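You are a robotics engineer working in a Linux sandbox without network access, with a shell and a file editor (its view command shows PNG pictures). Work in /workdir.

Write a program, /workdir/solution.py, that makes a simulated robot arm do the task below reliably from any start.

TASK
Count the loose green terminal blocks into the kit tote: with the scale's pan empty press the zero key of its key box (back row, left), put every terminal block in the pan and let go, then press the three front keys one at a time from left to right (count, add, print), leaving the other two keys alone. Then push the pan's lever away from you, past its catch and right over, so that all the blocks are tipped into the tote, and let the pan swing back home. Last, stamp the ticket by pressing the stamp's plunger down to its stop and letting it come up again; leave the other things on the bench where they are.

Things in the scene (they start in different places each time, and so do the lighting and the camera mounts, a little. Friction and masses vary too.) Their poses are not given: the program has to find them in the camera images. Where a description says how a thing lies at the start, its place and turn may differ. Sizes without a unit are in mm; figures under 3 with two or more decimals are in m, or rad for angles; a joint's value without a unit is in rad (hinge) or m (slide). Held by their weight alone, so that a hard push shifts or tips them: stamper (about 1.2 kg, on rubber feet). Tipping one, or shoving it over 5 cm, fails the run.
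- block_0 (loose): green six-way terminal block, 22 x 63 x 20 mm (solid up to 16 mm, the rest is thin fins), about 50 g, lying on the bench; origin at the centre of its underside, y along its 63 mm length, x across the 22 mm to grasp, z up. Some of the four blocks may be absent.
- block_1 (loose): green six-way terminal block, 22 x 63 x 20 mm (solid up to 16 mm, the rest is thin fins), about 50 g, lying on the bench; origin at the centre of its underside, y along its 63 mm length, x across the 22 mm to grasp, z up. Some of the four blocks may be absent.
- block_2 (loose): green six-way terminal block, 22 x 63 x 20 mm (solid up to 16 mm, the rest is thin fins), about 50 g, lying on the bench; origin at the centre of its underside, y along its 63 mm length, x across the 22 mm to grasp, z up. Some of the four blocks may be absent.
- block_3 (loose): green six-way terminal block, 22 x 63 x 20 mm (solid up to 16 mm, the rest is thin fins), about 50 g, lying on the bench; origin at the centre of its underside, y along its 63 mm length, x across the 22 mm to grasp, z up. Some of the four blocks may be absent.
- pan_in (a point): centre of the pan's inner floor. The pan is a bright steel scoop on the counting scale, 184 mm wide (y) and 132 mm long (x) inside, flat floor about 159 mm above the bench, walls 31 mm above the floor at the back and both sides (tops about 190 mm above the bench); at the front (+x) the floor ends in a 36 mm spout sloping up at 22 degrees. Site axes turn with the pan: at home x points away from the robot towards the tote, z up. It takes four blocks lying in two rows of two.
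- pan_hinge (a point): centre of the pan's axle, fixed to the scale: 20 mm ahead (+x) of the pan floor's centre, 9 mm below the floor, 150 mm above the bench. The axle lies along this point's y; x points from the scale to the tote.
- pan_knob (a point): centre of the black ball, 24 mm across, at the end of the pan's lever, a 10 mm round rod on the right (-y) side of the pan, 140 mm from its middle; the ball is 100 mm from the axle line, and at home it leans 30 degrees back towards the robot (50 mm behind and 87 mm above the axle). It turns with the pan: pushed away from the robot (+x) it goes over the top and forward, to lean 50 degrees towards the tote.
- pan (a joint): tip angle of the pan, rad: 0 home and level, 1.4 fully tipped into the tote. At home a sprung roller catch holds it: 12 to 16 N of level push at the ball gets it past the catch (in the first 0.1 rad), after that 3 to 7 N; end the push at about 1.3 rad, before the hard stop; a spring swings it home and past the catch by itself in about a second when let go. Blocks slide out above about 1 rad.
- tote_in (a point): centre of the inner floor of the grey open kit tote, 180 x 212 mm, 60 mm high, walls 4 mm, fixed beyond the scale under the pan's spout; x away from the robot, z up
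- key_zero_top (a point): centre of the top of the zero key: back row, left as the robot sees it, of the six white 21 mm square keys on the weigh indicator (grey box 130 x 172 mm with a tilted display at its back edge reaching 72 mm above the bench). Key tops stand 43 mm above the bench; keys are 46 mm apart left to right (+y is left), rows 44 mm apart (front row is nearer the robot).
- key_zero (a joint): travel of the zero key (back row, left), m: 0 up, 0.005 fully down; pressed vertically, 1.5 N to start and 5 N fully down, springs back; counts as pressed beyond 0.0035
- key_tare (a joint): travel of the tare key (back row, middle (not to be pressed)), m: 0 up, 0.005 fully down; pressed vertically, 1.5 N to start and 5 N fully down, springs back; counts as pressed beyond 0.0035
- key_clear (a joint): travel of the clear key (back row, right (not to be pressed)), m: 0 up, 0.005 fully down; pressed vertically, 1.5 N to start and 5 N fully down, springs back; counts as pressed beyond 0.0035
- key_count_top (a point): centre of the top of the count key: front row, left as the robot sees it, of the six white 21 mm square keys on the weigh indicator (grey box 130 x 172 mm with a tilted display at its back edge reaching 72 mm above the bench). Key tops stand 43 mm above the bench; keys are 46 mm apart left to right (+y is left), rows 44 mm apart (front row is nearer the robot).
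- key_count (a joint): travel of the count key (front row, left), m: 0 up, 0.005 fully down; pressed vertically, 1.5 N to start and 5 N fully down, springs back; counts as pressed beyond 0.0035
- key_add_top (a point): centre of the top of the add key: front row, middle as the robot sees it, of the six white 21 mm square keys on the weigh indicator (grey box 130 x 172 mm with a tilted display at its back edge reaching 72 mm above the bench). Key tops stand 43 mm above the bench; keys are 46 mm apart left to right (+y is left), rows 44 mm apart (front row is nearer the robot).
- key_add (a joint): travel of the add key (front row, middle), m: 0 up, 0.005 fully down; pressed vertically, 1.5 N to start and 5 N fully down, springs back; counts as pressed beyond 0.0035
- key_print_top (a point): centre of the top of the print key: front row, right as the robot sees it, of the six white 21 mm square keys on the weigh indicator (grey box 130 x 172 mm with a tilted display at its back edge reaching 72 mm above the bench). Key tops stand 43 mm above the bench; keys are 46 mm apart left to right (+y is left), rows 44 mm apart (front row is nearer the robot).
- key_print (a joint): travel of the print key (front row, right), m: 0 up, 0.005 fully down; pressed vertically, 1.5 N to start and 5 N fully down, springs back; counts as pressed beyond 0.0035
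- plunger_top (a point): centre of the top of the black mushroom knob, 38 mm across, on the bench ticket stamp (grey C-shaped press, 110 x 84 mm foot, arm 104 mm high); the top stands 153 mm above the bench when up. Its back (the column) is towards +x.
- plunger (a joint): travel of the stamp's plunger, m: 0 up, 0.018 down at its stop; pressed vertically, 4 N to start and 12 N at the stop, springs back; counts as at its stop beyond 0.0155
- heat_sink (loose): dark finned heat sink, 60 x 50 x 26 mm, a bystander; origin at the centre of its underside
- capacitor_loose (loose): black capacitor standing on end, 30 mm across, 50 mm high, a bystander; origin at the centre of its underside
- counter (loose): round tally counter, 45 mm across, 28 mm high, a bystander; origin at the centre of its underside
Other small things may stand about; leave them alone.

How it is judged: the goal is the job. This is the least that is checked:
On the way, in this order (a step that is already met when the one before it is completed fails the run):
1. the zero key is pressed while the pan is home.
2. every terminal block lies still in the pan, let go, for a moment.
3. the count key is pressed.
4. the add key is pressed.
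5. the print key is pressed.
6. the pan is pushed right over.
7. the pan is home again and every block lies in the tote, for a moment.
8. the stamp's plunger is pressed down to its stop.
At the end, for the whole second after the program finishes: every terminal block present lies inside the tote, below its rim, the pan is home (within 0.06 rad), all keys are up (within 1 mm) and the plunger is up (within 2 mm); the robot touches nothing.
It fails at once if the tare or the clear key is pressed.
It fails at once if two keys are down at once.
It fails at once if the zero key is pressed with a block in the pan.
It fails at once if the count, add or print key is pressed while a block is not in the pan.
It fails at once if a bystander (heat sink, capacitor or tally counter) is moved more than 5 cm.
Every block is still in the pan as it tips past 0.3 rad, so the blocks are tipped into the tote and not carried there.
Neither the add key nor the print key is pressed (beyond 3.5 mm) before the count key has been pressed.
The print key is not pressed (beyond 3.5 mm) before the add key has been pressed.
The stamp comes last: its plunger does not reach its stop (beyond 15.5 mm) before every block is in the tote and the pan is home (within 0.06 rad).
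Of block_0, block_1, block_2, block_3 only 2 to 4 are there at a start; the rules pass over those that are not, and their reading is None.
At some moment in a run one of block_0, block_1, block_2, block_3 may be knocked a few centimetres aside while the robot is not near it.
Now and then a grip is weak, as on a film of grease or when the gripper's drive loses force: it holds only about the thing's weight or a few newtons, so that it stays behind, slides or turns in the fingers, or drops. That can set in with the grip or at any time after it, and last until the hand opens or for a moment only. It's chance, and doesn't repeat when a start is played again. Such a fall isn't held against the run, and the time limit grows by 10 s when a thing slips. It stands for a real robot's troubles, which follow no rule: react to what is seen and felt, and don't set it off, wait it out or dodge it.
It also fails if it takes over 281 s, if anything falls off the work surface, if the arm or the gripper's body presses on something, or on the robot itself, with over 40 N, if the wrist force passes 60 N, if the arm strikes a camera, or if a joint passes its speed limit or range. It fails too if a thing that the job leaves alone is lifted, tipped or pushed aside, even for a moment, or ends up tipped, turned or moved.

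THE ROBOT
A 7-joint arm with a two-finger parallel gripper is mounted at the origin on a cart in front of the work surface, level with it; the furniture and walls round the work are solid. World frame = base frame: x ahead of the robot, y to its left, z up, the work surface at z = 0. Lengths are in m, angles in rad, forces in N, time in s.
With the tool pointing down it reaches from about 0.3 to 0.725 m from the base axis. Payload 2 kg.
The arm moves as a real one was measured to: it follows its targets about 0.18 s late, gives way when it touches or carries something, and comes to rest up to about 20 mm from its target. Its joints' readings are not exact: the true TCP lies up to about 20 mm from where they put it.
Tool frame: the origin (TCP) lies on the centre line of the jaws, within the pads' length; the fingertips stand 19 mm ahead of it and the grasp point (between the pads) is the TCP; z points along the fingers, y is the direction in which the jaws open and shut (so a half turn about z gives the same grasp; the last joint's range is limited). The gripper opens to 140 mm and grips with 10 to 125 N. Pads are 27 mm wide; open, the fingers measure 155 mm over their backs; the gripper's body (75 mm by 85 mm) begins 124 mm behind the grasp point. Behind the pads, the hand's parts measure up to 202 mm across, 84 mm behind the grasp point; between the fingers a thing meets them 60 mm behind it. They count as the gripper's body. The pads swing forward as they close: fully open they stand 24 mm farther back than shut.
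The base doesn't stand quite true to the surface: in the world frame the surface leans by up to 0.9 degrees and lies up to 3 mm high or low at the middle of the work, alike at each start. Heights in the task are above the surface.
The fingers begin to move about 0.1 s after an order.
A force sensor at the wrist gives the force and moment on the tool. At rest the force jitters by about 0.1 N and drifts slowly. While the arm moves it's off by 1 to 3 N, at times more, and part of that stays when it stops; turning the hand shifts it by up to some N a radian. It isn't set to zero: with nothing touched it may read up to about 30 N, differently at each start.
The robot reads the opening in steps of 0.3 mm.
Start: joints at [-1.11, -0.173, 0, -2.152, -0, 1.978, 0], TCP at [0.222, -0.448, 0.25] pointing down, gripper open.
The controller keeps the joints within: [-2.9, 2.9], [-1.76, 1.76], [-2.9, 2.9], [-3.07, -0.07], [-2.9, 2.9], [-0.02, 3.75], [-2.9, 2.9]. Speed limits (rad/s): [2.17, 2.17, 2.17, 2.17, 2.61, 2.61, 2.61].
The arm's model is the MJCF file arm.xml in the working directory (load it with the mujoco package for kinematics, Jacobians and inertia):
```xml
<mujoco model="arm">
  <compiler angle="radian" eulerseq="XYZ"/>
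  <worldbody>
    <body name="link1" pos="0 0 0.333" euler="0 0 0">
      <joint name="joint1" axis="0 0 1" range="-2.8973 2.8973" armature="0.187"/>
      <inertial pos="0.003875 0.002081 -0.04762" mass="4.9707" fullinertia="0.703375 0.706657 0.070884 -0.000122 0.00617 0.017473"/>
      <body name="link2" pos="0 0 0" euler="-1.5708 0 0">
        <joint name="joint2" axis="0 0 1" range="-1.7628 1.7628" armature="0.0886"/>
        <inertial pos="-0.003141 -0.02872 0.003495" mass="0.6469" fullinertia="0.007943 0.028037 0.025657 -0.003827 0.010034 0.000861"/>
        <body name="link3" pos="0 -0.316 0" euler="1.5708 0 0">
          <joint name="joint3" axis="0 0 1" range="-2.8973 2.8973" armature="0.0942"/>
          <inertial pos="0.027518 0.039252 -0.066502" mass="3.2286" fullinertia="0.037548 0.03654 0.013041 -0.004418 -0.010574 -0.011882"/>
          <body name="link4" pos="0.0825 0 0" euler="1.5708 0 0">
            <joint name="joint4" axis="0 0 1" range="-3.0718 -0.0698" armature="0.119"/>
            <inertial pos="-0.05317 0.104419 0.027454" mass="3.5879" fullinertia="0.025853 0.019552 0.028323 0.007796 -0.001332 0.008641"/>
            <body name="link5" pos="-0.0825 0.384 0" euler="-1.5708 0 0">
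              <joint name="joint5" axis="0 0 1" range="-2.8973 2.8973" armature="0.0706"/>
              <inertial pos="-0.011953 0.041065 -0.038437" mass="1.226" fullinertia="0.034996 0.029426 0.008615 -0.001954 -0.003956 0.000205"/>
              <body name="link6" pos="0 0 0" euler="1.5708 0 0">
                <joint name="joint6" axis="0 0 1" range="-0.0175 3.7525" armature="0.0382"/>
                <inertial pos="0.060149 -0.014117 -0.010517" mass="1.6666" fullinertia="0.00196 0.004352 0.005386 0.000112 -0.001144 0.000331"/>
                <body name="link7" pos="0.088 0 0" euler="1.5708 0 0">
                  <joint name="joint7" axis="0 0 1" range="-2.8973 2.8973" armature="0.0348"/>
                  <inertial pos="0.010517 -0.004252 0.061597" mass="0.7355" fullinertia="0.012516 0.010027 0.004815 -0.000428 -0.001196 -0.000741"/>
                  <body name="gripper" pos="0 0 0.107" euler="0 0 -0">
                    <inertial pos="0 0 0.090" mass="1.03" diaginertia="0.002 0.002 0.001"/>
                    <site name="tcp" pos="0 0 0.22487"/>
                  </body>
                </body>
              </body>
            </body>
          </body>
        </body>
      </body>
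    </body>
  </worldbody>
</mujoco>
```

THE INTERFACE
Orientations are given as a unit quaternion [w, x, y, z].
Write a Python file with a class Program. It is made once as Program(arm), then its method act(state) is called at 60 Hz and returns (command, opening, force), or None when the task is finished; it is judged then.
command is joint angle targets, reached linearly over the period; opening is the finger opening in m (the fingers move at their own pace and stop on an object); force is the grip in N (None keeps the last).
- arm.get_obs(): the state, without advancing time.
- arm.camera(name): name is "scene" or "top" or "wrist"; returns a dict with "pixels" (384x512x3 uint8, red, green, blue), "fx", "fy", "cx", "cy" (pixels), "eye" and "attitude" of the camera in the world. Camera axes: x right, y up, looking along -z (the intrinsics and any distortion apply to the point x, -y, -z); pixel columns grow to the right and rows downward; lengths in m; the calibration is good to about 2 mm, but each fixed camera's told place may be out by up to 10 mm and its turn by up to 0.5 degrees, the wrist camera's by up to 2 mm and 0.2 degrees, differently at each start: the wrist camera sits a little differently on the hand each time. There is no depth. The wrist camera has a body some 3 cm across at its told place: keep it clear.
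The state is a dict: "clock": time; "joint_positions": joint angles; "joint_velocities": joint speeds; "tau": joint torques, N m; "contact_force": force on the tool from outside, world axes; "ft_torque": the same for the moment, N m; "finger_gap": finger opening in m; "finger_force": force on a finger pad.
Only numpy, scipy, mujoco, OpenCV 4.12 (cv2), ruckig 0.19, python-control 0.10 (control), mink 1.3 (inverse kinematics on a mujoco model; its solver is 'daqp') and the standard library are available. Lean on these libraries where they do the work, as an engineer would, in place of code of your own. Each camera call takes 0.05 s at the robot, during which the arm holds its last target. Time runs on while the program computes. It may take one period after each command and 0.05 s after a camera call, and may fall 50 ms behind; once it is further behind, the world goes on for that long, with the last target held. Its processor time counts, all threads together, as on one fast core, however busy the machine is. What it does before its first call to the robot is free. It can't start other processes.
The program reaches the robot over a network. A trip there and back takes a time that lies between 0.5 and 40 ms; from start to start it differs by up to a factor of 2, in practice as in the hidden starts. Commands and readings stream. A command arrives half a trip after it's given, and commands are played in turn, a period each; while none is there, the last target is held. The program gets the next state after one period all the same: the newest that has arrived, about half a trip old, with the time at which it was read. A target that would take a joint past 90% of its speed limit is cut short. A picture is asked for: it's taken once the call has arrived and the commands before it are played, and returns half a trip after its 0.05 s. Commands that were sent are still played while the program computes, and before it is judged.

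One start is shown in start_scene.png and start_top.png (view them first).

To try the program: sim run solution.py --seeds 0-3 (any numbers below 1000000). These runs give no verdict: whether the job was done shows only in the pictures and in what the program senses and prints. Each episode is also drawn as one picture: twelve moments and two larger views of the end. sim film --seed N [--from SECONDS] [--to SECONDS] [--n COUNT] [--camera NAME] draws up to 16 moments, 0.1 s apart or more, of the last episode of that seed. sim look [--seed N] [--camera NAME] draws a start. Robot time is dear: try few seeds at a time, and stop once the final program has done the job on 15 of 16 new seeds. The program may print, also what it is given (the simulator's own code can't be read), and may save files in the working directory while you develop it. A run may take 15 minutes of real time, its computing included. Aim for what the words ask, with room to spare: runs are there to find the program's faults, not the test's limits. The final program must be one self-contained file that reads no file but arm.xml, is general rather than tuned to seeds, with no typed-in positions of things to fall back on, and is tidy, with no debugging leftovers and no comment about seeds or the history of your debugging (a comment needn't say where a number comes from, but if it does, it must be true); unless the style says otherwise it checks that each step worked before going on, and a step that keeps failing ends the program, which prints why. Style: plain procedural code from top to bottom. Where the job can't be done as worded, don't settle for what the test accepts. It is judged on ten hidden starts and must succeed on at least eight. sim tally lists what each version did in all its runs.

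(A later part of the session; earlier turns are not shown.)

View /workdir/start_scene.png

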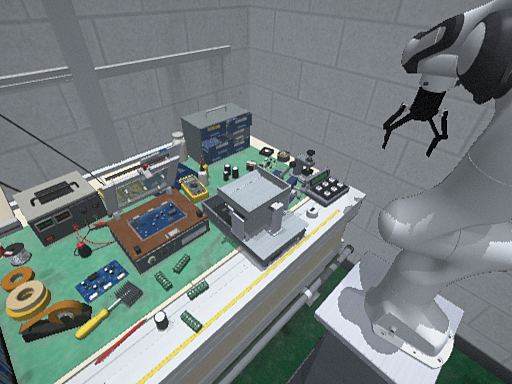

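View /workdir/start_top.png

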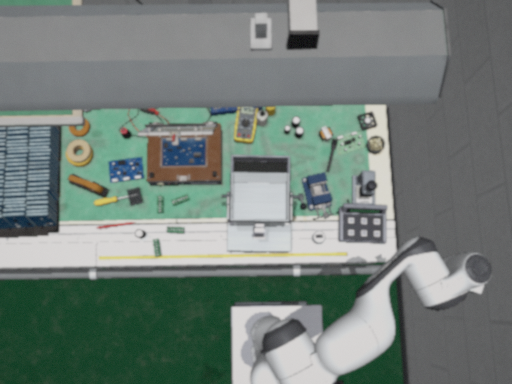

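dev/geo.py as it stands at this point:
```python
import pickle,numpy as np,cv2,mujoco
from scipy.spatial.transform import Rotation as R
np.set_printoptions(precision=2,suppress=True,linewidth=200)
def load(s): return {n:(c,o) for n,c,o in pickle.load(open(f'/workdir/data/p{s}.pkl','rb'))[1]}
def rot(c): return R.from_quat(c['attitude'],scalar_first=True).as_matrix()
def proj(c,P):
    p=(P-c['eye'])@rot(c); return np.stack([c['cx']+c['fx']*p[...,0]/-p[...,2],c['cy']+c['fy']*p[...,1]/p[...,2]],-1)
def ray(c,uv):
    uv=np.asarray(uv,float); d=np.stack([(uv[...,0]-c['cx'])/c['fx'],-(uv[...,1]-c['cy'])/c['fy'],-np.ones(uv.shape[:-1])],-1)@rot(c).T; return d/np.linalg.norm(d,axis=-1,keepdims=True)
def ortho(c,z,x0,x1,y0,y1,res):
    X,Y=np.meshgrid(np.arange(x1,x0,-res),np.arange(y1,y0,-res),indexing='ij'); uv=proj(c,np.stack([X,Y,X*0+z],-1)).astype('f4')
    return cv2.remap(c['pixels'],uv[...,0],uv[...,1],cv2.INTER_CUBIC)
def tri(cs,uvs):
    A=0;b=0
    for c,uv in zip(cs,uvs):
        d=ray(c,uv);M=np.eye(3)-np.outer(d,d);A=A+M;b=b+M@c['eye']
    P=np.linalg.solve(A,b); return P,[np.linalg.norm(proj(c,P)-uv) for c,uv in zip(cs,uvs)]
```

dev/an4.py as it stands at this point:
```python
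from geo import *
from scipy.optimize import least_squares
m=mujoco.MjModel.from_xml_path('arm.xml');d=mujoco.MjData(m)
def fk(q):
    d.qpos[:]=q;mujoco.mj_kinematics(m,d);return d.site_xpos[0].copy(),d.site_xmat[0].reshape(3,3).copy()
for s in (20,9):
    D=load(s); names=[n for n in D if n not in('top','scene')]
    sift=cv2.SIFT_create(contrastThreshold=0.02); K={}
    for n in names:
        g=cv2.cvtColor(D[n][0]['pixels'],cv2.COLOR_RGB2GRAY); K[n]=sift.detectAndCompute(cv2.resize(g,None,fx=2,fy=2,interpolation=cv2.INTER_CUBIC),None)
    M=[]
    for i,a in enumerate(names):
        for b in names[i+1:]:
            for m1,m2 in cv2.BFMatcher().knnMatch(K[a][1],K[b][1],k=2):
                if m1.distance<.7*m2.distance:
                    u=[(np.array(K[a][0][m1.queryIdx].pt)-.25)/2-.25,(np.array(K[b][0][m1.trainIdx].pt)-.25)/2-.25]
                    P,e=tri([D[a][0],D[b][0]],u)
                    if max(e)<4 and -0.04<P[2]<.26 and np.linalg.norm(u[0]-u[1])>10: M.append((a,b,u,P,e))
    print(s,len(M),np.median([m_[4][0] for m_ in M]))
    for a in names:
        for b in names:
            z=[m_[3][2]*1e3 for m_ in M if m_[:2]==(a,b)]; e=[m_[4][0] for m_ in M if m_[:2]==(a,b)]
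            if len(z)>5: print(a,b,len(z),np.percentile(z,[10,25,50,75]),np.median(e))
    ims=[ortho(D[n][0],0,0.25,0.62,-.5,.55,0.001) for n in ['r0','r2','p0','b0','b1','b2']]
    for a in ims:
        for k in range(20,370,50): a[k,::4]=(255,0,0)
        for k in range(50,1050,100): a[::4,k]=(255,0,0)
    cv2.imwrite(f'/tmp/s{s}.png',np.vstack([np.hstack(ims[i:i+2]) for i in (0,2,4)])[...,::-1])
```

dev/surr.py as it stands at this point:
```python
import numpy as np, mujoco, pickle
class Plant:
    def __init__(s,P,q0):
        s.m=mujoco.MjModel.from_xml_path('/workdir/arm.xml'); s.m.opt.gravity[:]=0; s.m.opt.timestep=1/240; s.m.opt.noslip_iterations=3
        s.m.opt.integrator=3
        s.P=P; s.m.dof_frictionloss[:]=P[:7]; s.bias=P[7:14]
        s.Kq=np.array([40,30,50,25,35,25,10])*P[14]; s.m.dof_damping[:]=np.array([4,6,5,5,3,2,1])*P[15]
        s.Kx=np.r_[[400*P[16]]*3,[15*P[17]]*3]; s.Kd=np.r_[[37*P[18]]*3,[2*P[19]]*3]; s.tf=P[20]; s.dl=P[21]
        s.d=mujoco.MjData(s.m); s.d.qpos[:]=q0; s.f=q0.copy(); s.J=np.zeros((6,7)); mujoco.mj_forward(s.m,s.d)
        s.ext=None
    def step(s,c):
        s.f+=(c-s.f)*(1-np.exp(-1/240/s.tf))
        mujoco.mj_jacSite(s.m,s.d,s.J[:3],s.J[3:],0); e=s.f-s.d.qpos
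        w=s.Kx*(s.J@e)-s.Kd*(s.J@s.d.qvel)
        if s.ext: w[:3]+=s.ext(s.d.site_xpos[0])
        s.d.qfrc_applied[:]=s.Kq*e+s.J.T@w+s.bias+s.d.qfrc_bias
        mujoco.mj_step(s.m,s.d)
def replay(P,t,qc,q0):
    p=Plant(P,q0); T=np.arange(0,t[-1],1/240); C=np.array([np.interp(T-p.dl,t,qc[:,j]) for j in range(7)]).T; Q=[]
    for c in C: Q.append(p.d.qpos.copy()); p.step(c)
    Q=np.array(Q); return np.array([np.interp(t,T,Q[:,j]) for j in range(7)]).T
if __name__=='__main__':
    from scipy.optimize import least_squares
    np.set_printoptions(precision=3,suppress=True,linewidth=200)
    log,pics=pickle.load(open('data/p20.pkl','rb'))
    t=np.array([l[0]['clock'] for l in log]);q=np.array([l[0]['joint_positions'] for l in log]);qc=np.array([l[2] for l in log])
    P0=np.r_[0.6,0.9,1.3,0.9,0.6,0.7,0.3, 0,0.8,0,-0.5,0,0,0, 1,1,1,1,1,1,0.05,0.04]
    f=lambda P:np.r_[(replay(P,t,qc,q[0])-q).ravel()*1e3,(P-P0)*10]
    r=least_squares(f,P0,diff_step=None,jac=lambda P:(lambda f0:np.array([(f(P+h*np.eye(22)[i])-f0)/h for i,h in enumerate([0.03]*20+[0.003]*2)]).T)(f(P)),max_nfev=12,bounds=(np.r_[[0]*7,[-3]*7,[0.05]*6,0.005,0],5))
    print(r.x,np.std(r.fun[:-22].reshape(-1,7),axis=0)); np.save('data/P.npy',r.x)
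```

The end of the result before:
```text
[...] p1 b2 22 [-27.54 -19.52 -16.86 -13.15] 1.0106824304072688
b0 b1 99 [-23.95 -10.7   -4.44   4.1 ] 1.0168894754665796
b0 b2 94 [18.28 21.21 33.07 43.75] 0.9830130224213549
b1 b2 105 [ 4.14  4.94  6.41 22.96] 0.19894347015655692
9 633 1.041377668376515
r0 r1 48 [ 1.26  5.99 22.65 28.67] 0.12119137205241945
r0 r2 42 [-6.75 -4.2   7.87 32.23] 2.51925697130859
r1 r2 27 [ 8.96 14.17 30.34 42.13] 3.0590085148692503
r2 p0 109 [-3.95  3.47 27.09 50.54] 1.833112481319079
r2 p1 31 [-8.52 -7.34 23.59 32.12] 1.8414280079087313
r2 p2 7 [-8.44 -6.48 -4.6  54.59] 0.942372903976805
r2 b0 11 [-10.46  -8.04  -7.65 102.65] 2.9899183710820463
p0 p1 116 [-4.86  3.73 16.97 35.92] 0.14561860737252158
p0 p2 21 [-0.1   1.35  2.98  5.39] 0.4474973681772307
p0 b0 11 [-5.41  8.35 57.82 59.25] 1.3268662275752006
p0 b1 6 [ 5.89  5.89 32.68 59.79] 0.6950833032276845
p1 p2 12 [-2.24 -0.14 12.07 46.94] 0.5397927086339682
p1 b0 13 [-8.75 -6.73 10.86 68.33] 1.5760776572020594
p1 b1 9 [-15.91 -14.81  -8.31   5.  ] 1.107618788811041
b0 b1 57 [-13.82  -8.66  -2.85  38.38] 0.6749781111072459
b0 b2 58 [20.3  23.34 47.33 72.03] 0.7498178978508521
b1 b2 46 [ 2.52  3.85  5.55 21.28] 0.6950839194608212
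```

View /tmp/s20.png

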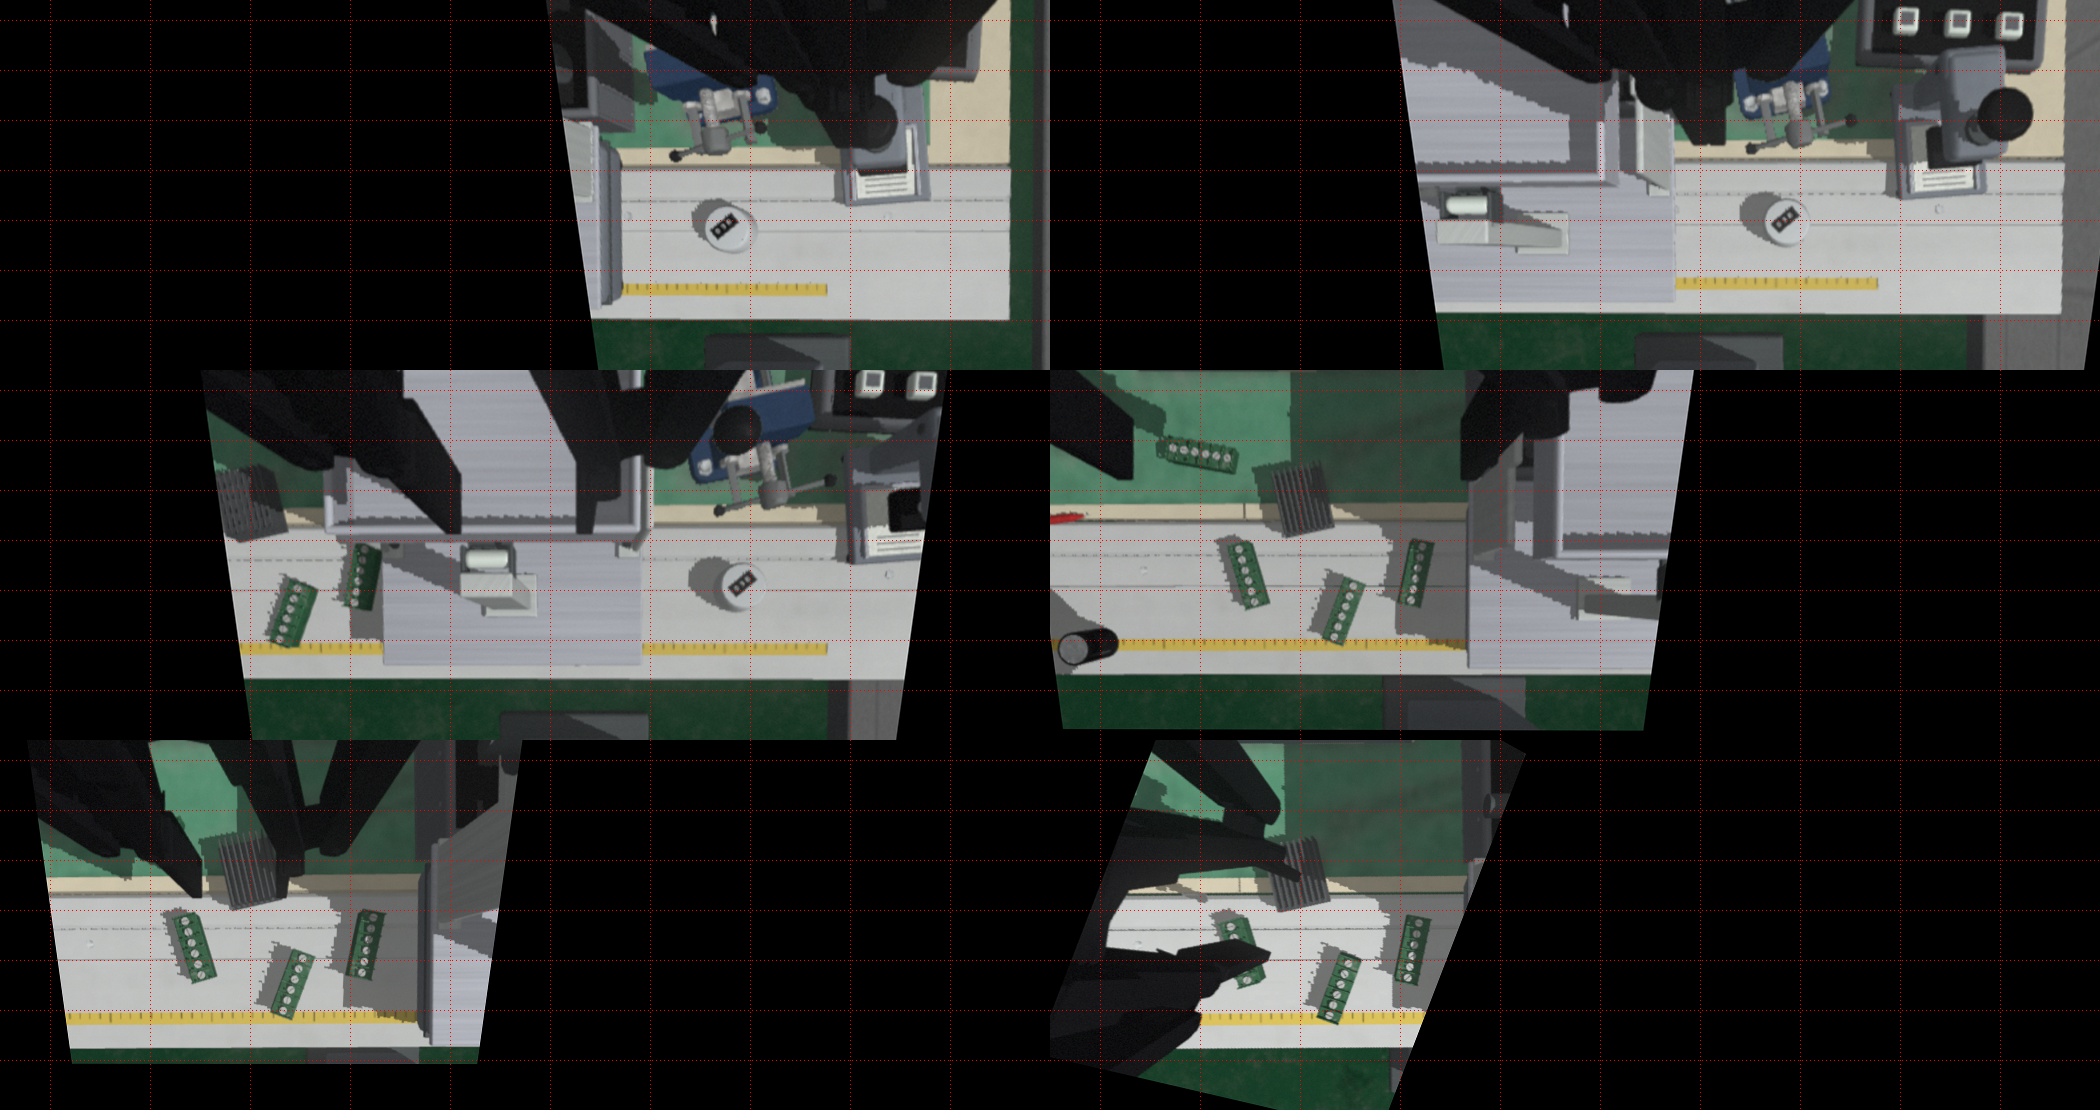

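```bash
cd /workdir && cat > dev/an5.py <<'E'
src=open('dev/an4.py').read().split("    for a in names:\n        for b in names:")[0]
src+='''
    log=pickle.load(open(f'data/p{s}.pkl','rb'))[0]
    T=np.array([l[0]['clock'] for l in log]);Q=np.array([l[0]['joint_positions'] for l in log])
    def play(w):
        b=np.zeros(7);B=[]
        for dq in np.diff(Q,axis=0,prepend=Q[:1]): b=np.clip(b+dq/w,-1,1);B.append(b)
        return {n:B[min(np.searchsorted(T,D[n][1]['clock']),len(T)-1)] for n in names}
    Bk=play(0.004)
    c,o=D['r0'];p,Rm=fk(o['joint_positions']);tc=Rm.T@(c['eye']-p);Rc=Rm.T@rot(c)
    print([ (n,round(np.linalg.norm(fk(D[n][1]['joint_positions'])[0]+fk(D[n][1]['joint_positions'])[1]@tc-D[n][0]['eye'])*1e3,2)) for n in names])
    ia=np.array([names.index(m_[0]) for m_ in M]);ib=np.array([names.index(m_[1]) for m_ in M]);U=np.array([m_[2] for m_ in M])
    def dirs(uv,k1):
        x=(uv[:,0]-c['cx'])/c['fx'];y=-(uv[:,1]-c['cy'])/c['fy'];f=1+k1*(x*x+y*y);v=np.c_[x*f,y*f,-np.ones(len(x))];return v/np.linalg.norm(v,axis=1)[:,None]
    def cams(x):
        E=[];RR=[]
        for n in names:
            o=D[n][1];p,Rm=fk(o['joint_positions']+x[:7]+x[13:20]*Bk[n]+x[21:28]*o['tau']/30);E.append(p+Rm@(tc+x[7:10]));RR.append(Rm@Rc@R.from_rotvec(x[10:13]).as_matrix())
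        return np.array(E),np.array(RR)
    def res(x,sig):
        x=x*sig;E,RR=cams(x)
        da=np.einsum('nij,nj->ni',RR[ia],dirs(U[:,0],x[20]));db=np.einsum('nij,nj->ni',RR[ib],dirs(U[:,1],x[20]));b=E[ib]-E[ia]
        n=np.cross(b,da+db);n/=np.linalg.norm(n,axis=1)[:,None]
        return np.r_[np.sum(n*(da-db),1)*378/.4,x/np.maximum(sig,1e-9)]
    for nm,bk,k1,fl in [('off',0,0,0),('off+k1',0,.05,0),('off+flex',0,0,.01),('off+backlash',.004,0,0),('all',.004,.05,.01)]:
        sig=np.r_[[.02]*7,[.0015]*3,[.002]*3,[bk]*7,k1,[fl]*7]
        r=least_squares(res,np.zeros(28),args=(sig,),loss='soft_l1');x=r.x*sig
        print(nm,round(r.cost),np.median(abs(r.fun[:-28]))*.4,x*1e3)
    print([(fk(D[n][1]['joint_positions']+x[:7])[0]-fk(D[n][1]['joint_positions'])[0])*1e3 for n in names])
'''
exec(src)
E
python dev/an5.py
```

```text
20 814 0.9762382025119911
[('r0', np.float64(0.0)), ('r1', np.float64(0.16)), ('r2', np.float64(0.14)), ('p0', np.float64(0.17)), ('p1', np.float64(0.21)), ('p2', np.float64(0.15)), ('b0', np.float64(0.22)), ('b1', np.float64(0.77)), ('b2', np.float64(0.15))]
off 987 0.23784193055451294 [ 0.01  9.1  10.33 -0.62 18.31 -9.88 -0.11  0.43  0.53 -0.04  1.91 -2.07 -0.39  0.    0.    0.    0.   -0.    0.   -0.    0.    0.    0.    0.    0.    0.   -0.    0.  ]
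off+k1 987 0.2388596638307178 [-0.    8.81 10.4  -0.69 18.36 -9.93 -0.17  0.42  0.53 -0.03  1.84 -2.07 -0.39 -0.    0.    0.    0.   -0.    0.   -0.    0.66  0.    0.    0.    0.    0.   -0.    0.  ]
off+flex 979 0.22178927272017193 [ -0.01  11.55  10.67  -0.56  18.75  -7.48  -0.96   0.6    0.46  -0.11   2.41  -2.03  -0.37   0.    -0.    -0.     0.     0.     0.    -0.    -0.   -17.43   0.02  10.66  -1.82  -2.56  -4.85   0.63]
off+backlash 979 0.22461943512613713 [ -0.     7.79  10.42 -11.25  18.02  -0.94  -0.11   0.34   0.61  -0.11   1.38  -2.39  -0.41  -1.33  -2.37   0.41  -2.22   0.59   1.01  -0.03   0.     0.    -0.     0.     0.     0.     0.     0.  ]
all 973 0.21685837023088725 [ -0.01   4.19  12.69 -16.62  19.2    7.15  -2.26   0.49   0.61  -0.08   1.83  -2.54  -0.41   0.06  -3.62   1.05  -3.48  -0.     1.83  -0.21   0.57 -25.29  -2.2   17.35  -5.94  -1.09   6.15   1.63]
[array([ 4.12, 12.18, -9.48]), array([ 3.91, 13.47, -9.78]), array([-0.31, 11.29, -9.15]), array([-3.76,  9.82, -8.99]), array([-5.48, 10.06, -9.16]), array([-5.48, 10.06, -9.16]), array([-10.09,   7.66,  -9.39]), array([-12.  ,   4.78,  -8.72]), array([-11.98,   4.76,  -8.72])]
9 633 1.041377668376515
[('r0', np.float64(0.0)), ('r1', np.float64(0.18)), ('r2', np.float64(0.15)), ('p0', np.float64(0.2)), ('p1', np.float64(0.25)), ('p2', np.float64(0.17)), ('b0', np.float64(0.25)), ('b1', np.float64(0.76)), ('b2', np.float64(0.19))]
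off 673 0.22698734375235166 [ 0.03 10.29  9.61 -0.63 18.87 -9.93 -0.91  0.44  0.54  0.1  -1.    0.56  0.04  0.    0.   -0.    0.    0.    0.    0.    0.    0.    0.    0.    0.   -0.    0.   -0.  ]
off+k1 670 0.22636819286751622 [ 0.02 12.22  9.44 -0.19 18.69 -9.6  -0.81  0.5   0.54  0.09 -0.59  0.55  0.03 -0.   -0.    0.   -0.    0.   -0.   -0.   -4.95 -0.   -0.    0.    0.   -0.    0.   -0.  ]
off+flex 659 0.20731986015094128 [  0.01   6.93   9.12  -4.77  19.02  -9.05  -1.32   0.66   0.28  -0.03  -0.62   0.97   0.14   0.     0.    -0.    -0.     0.     0.    -0.     0.   -17.24  -1.55  10.1    0.93  -3.78 -11.49   0.43]
off+backlash 662 0.21356006058867982 [ -0.02  13.67  10.09   2.48  18.58 -13.29  -0.76  -0.03   0.73  -0.    -2.04   0.07  -0.06  -1.84  -0.33  -0.23   0.08  -1.85  -0.6    0.06   0.     0.    -0.    -0.     0.     0.     0.    -0.  ]
all 653 0.20379678829176934 [ -0.    16.     8.18  -3.73  18.8  -13.08  -1.14   0.1    0.44  -0.03  -1.25   0.78   0.11  -0.18  -0.41  -1.45  -0.36  -0.33  -0.25   0.24  -5.23 -13.24   1.13   8.67   8.14  -5.1   -1.91  -0.91]
[array([  0.67,  11.82, -11.31]), array([ -0.03,  12.78, -12.64]), array([-3.24, 10.35, -9.83]), array([-6.34,  8.31, -9.16]), array([ -7.7 ,   7.92, -10.03]), array([ -7.7 ,   7.92, -10.04]), array([-10.99,   4.38, -11.14]), array([-12.72,   1.35, -11.21]), array([-12.71,   1.34, -11.21])]
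```

```bash
cd /workdir && cat > dev/an6.py <<'E'
from geo import *
rows=[]
for s in (20,9):
    D=load(s)
    for n in ('b0','b2'):
        im=D[n][0]['pixels'].astype('f4'); b=cv2.GaussianBlur(im,(0,0),0.8)+2
        L=np.log(b); gb=L[...,1]-L[...,2]; gr=L[...,1]-L[...,0]
        f=lambda x,lo,hi:cv2.applyColorMap(np.clip((x-lo)/(hi-lo)*255,0,255).astype('u1'),cv2.COLORMAP_TURBO)
        rows.append(np.hstack([D[n][0]['pixels'][...,::-1],f(gb,0,.8),f(gr,0,.8),f(gb/np.maximum(gr,.1),0,1.5)])[:330])
cv2.imwrite('/tmp/a.png',np.vstack(rows))
E
python dev/an6.py
```

View /tmp/a.png

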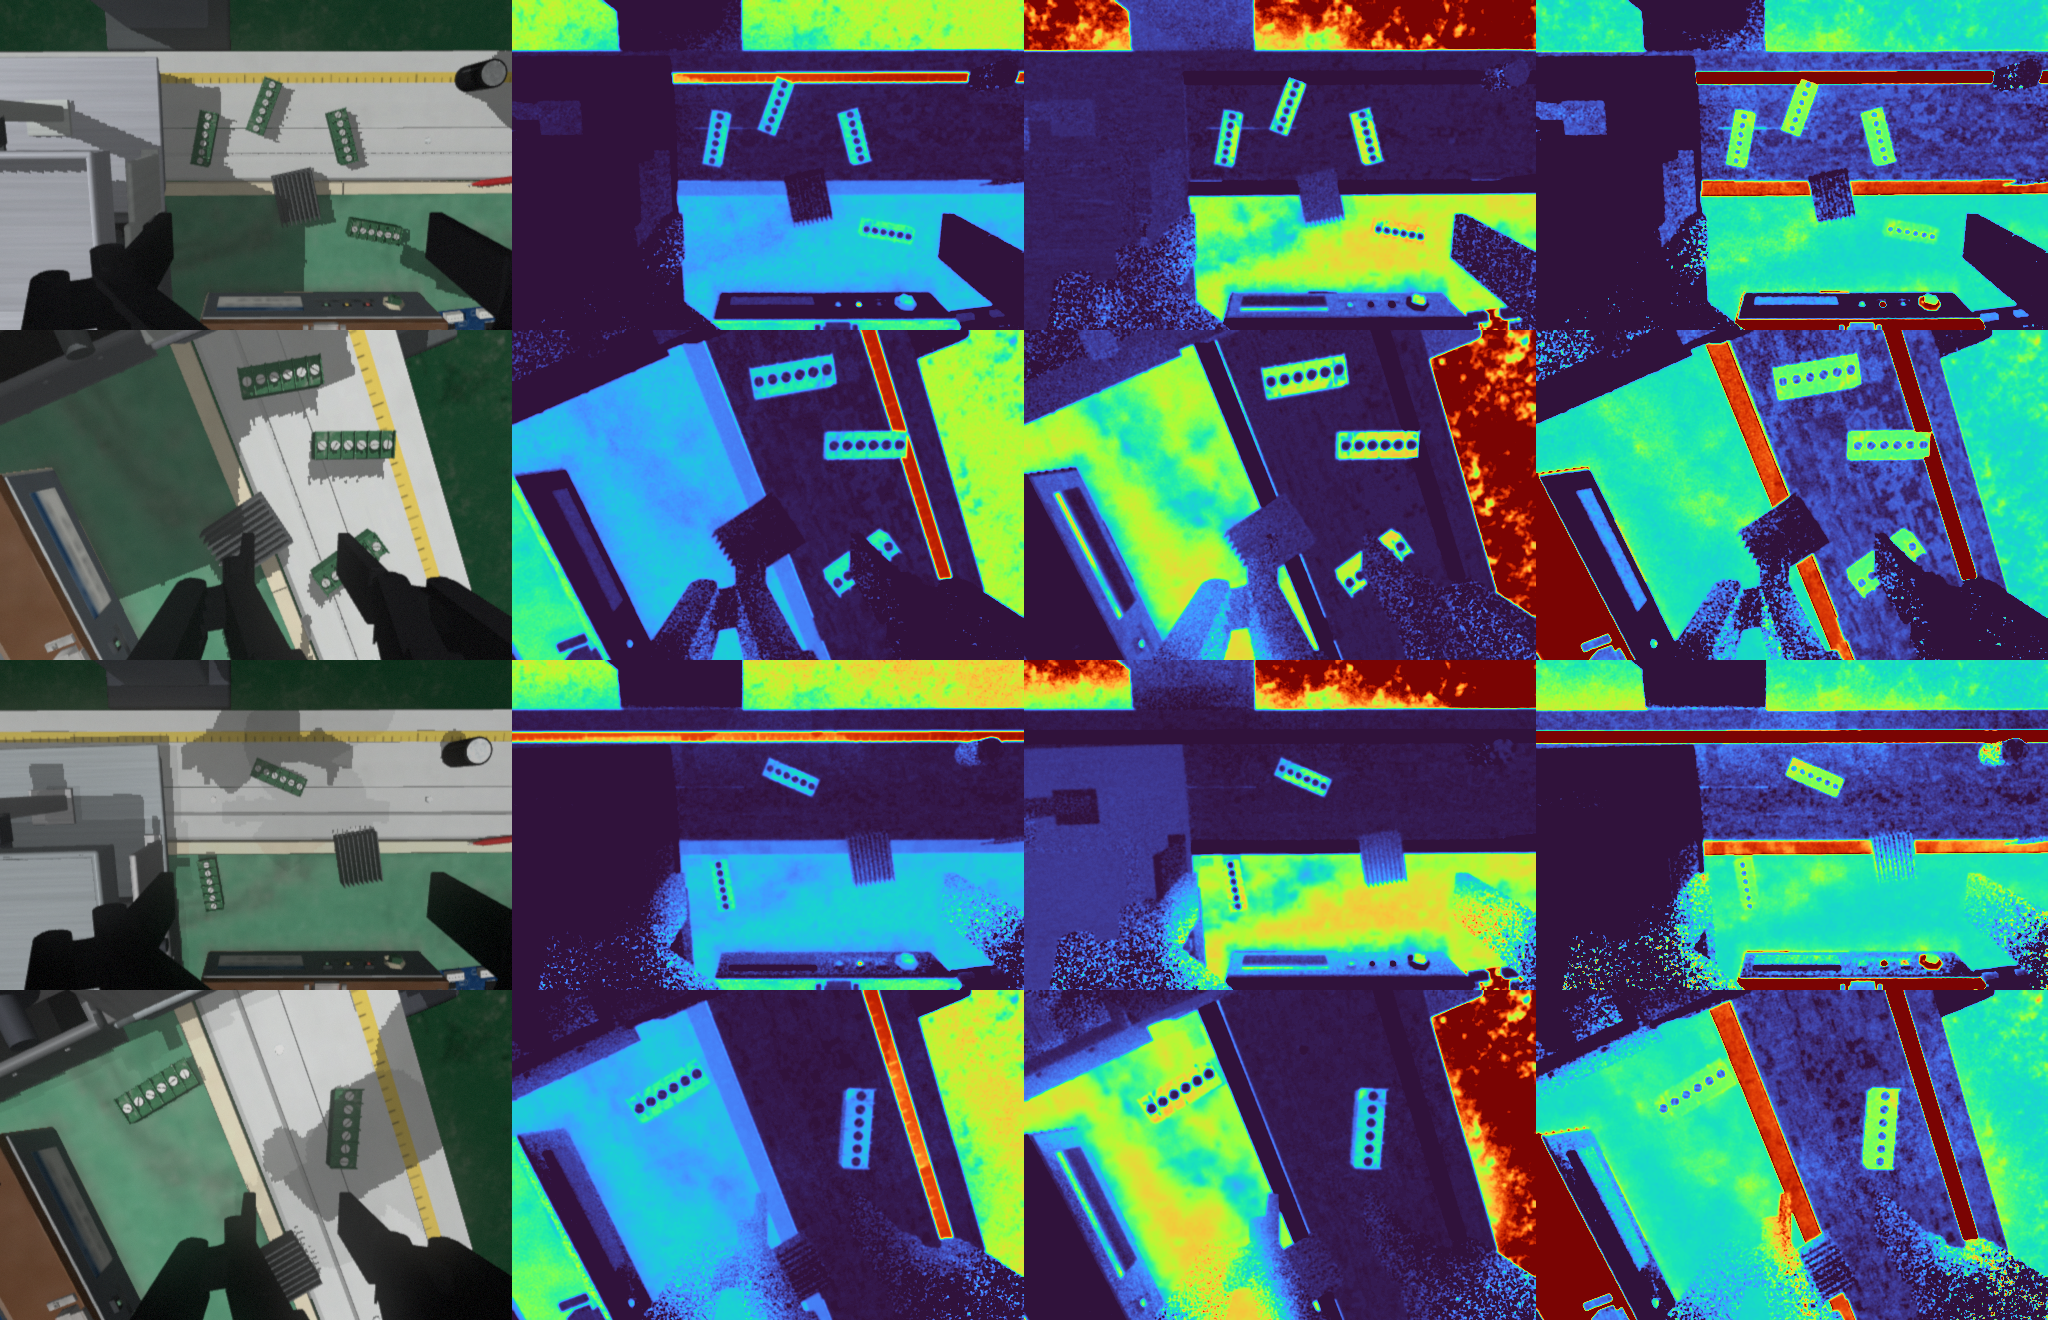

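```bash
cd /workdir && cat >> dev/geo.py <<'E'
m=mujoco.MjModel.from_xml_path('/workdir/arm.xml');d=mujoco.MjData(m)
def fk(q):
    d.qpos[:]=q;mujoco.mj_kinematics(m,d);return d.site_xpos[0].copy(),d.site_xmat[0].reshape(3,3).copy()
def fix(c,o):
    p,Rm=fk(o['joint_positions']);p2,R2=fk(o['joint_positions']+np.array([0,10,10,-.6,18.5,-10,0])*1e-3);T=R2@Rm.T
    return dict(c,eye=p2+T@(c['eye']-p),attitude=R.from_matrix(T@rot(c)).as_quat(scalar_first=True))
E
cat > dev/an7.py <<'E'
from geo import *
D=load(20)
ims=[]
for n,z in (('p1',.19),('p2',.19),('b0',.16),('b1',.065)):
    a=ortho(fix(*D[n]),z,.30,.68,-.14,.26,.0005).copy()
    for k in range(0,760,40): a[k,::6]=(255,0,0); cv2.putText(a,str(680-k//2),(0,k),0,.4,(255,255,0))
    for k in range(0,800,40): a[::6,k]=(255,0,0); cv2.putText(a,str(260-k//2),(k,750),0,.4,(255,255,0))
    ims.append(a)
cv2.imwrite('/tmp/a.png',np.vstack([np.hstack(ims[:2]),np.hstack(ims[2:])])[...,::-1])
# hand silhouettes on the plane of the finger's side
ims=[]
for n in ('r0','b1','b0'):
    c,o=D[n];p,Rm=fk(o['joint_positions'])
    Y,Z=np.meshgrid(np.arange(-.12,.12,.0004),np.arange(-.17,.04,.0004))
    uv=proj(c,np.stack([Y*0-.0135,Y,Z],-1)@Rm.T+p).astype('f4');a=cv2.remap((255*(c['pixels']/255)**.5).astype('u1'),uv[...,0],uv[...,1],cv2.INTER_CUBIC)
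    for k in range(0,525,25): a[k,::5]=(255,0,0); cv2.putText(a,str(int(-170+k*.4)),(0,k),0,.4,(255,255,0))
    for k in range(0,600,50): a[::5,k]=(255,0,0); cv2.putText(a,str(int(-120+k*.4)),(k,515),0,.4,(255,255,0))
    ims.append(a)
cv2.imwrite('/tmp/b.png',np.hstack(ims)[...,::-1])
E
python dev/an7.py
```

View /tmp/a.png

View /tmp/b.png

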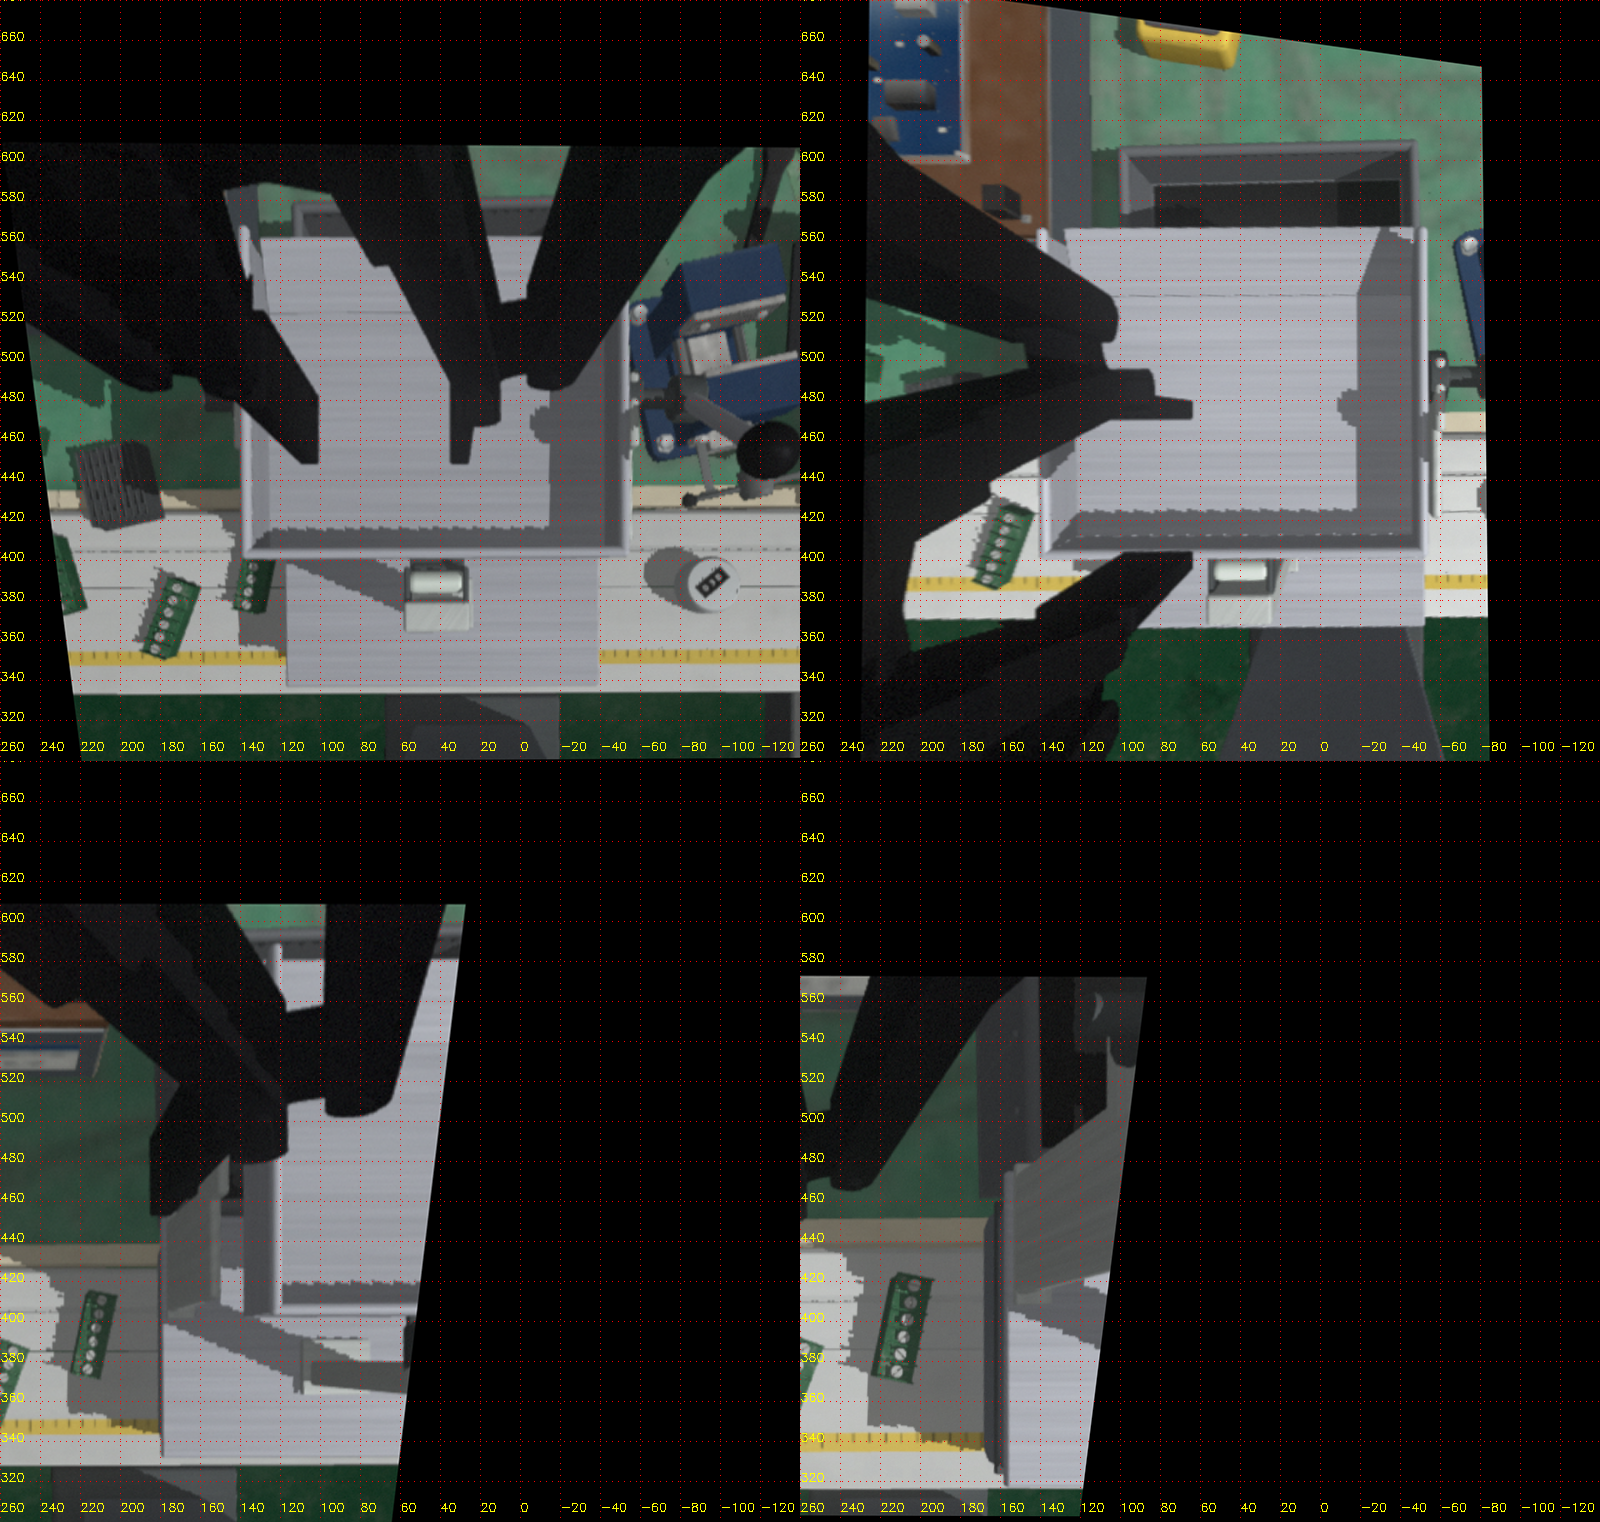

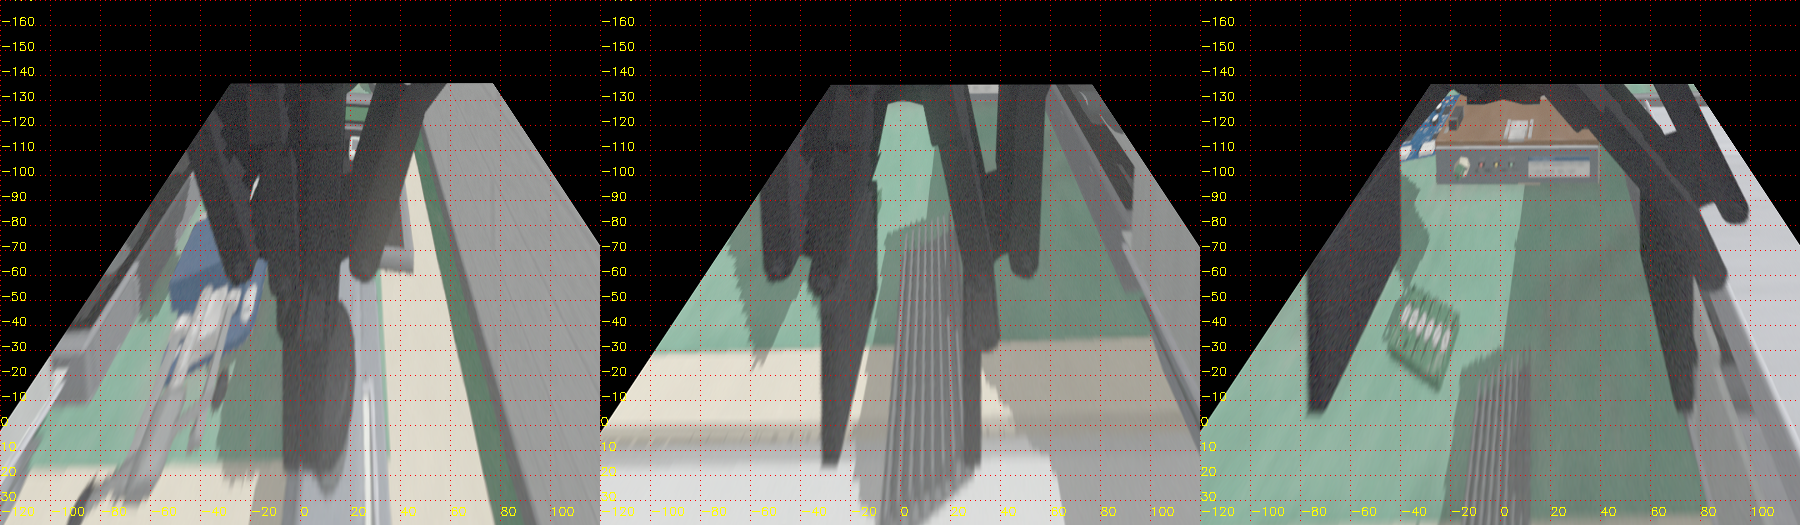

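```bash
cd /workdir && cat > dev/lamp.py <<'E'
import cv2,numpy as np
ref=cv2.imread('data/top/10.png',0);sift=cv2.SIFT_create(contrastThreshold=.02)
mask=np.zeros_like(ref);mask[110:265,60:390]=255;mask[150:265,220:300]=0
up=lambda a:cv2.resize(a,None,fx=3,fy=3,interpolation=cv2.INTER_CUBIC)
ref=up(ref);k0,d0=sift.detectAndCompute(ref,up(mask));S=[]
for s in range(11,34):
    im=up(cv2.imread(f'data/top/{s}.png',0));k,dd=sift.detectAndCompute(im,None)
    mm=[a for a,b in cv2.BFMatcher().knnMatch(d0,dd,k=2) if a.distance<.7*b.distance]
    H,_=cv2.estimateAffine2D(np.float32([k[a.trainIdx].pt for a in mm]),np.float32([k0[a.queryIdx].pt for a in mm]),ransacReprojThreshold=2)
    w=cv2.warpAffine(im,H,ref.shape[::-1]);row=[]
    for (x,y) in ((305,38),(440,85),(478,268)):
        x*=3;y*=3;t=ref[y-50:y+50,x-50:x+50];P=cv2.copyMakeBorder(w,200,200,200,200,cv2.BORDER_REPLICATE)
        r=cv2.matchTemplate(P[y+20:y+380,x+20:x+380],t,cv2.TM_CCOEFF_NORMED);row.append(np.array(cv2.minMaxLoc(r)[3])-130)
    S.append(row)
S=np.array(S,float);S-=np.median(S,0)
for i in (0,1):
    for ax in (0,1):
        from scipy.stats import theilslopes
        k=theilslopes(S[:,i,ax],S[:,2,ax])[0]*.66/(1.83-.66);print(i,ax,1.83*k/(1+k),np.corrcoef(S[:,i,ax],S[:,2,ax])[0,1])
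E
python dev/lamp.py
```

```text
0 0 0.6266147859922179 0.3671959084968154
0 1 0.7614184397163122 0.7445466860408368
1 0 0.6600000000000001 0.5320904739067635
1 1 0.7263402061855672 0.48628926243819964
```

```bash
cd /workdir && cat > dev/lamp.py <<'E'
import cv2,numpy as np
from scipy.stats import theilslopes
ref=cv2.imread('data/top/10.png',0);sift=cv2.SIFT_create(contrastThreshold=.015)
mask=np.zeros_like(ref);mask[110:268,62:392]=255;mask[150:255,220:300]=0;mask[120:185,145:225]=0;mask[150:250,300:390]=0
up=lambda a:cv2.resize(a,None,fx=4,fy=4,interpolation=cv2.INTER_CUBIC)
ref=up(ref);k0,d0=sift.detectAndCompute(ref,up(mask));S=[];W=[]
K=np.array([[506.45*4,0,253.2*4],[0,506.45*4,199.6*4],[0,0,1]])
for s in range(11,34):
    im=up(cv2.imread(f'data/top/{s}.png',0));k,dd=sift.detectAndCompute(im,None)
    mm=[a for a,b in cv2.BFMatcher().knnMatch(d0,dd,k=2) if a.distance<.75*b.distance]
    H,inl=cv2.findHomography(np.float32([k[a.trainIdx].pt for a in mm]),np.float32([k0[a.queryIdx].pt for a in mm]),cv2.USAC_MAGSAC,2)
    w=cv2.warpPerspective(im,H,ref.shape[::-1]);row=[]
    g=lambda a:cv2.GaussianBlur(np.log(a+10.).astype('f4'),(0,0),3)-cv2.GaussianBlur(np.log(a+10.).astype('f4'),(0,0),10)
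    gw,gr=g(w),g(ref)
    for (x,y,hw,hh) in ((200,104,40,8),(305,38,20,15),(290,333,25,15),(478,268,15,15)):
        x*=4;y*=4;hw*=4;hh*=4;t=gr[y-hh:y+hh,x-hw:x+hw];P=cv2.copyMakeBorder(gw,200,200,200,200,cv2.BORDER_REPLICATE)
        r=cv2.matchTemplate(P[y+200-hh-110:y+200+hh+110,x+200-hw-110:x+200+hw+110],t,cv2.TM_CCOEFF_NORMED);row.append(np.array(cv2.minMaxLoc(r)[3])-110)
    S.append(row)
S=np.array(S,float);print(S.reshape(len(S),-1))
for i in (0,1):
  for j in (2,3):
    for ax in (0,1):
        k=theilslopes(S[:,i,ax],S[:,j,ax])[0]*.68/(1.83-.68);print(i,j,ax,1.83*k/(1+k),np.corrcoef(S[:,i,ax],S[:,j,ax])[0,1])
E
python dev/lamp.py
```

```text
[[-93. -28.  12. -44. -20. -28. -25. -20.]
 [  2.  -4. -18.  -3.   1.   0.   5.  -1.]
 [ -1.   1. -19.  -1. -11.  14.  -5.   8.]
 [  2.  -3. -10. -44. -11. -11.  -4. -10.]
 [-73. -34. -20. -46.  -9.  -2.   1.  -2.]
 [  2.  -6. -11. -18.   1.  -6.   2.  -6.]
 [  0.  -2.  18.  -8.   7.   5.   5.   0.]
 [  1.  -3. -21. -32. -12. -21. -14. -16.]
 [  2.  -4. -24. -12.  -6.  -7.  -4.  -8.]
 [-40.  16.  21.  15.  -2.   7.  -4.   8.]
 [ -3.   8. -17.  13.  -5.   9.  -4.   6.]
 [-17.  17.  -5.  24.  -4.  13.  -5.  12.]
 [  2.  -3.   5.  -6.   4.  -3.   9.  -5.]
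 [ -1.   0.  -2.   1.  -2.   2.  -4.  -1.]
 [  1.  -4.  19.  -9.  10.  -9.   9. -10.]
 [  2.  -3. -42. -10.  -9.  -1.   2.  -2.]
 [  1.  -3. -12.  -4.  -6.  -6.  -6.  -3.]
 [-88. -32.  -9. -45.  -2. -12.   2. -12.]
 [ -2.   4.  -7.   3.  -4.   8.  -4.   4.]
 [-71. -29.   0. -30.   9.  -9.  14.  -9.]
 [-73. -31.  13. -37.  13. -11.  16. -11.]
 [  0.   0.   6.  -2.   6.   3.   5.   0.]
 [ -2.   5. -32.   8. -14.  12. -10.   9.]]
0 2 0 0.0 -0.0031072573023862324
0 2 1 0.5622289156626507 0.6505020488127121
0 3 0 0.0 -0.02289294655511564
0 3 1 0.6800000000000002 0.6921857623686362
1 2 0 0.8601843317972351 0.5612379350228414
1 2 1 0.8801168695091481 0.8055382903805768
1 3 0 0.6680061349693253 0.2542393629472051
1 3 1 0.996684665226782 0.8334432970045912
```

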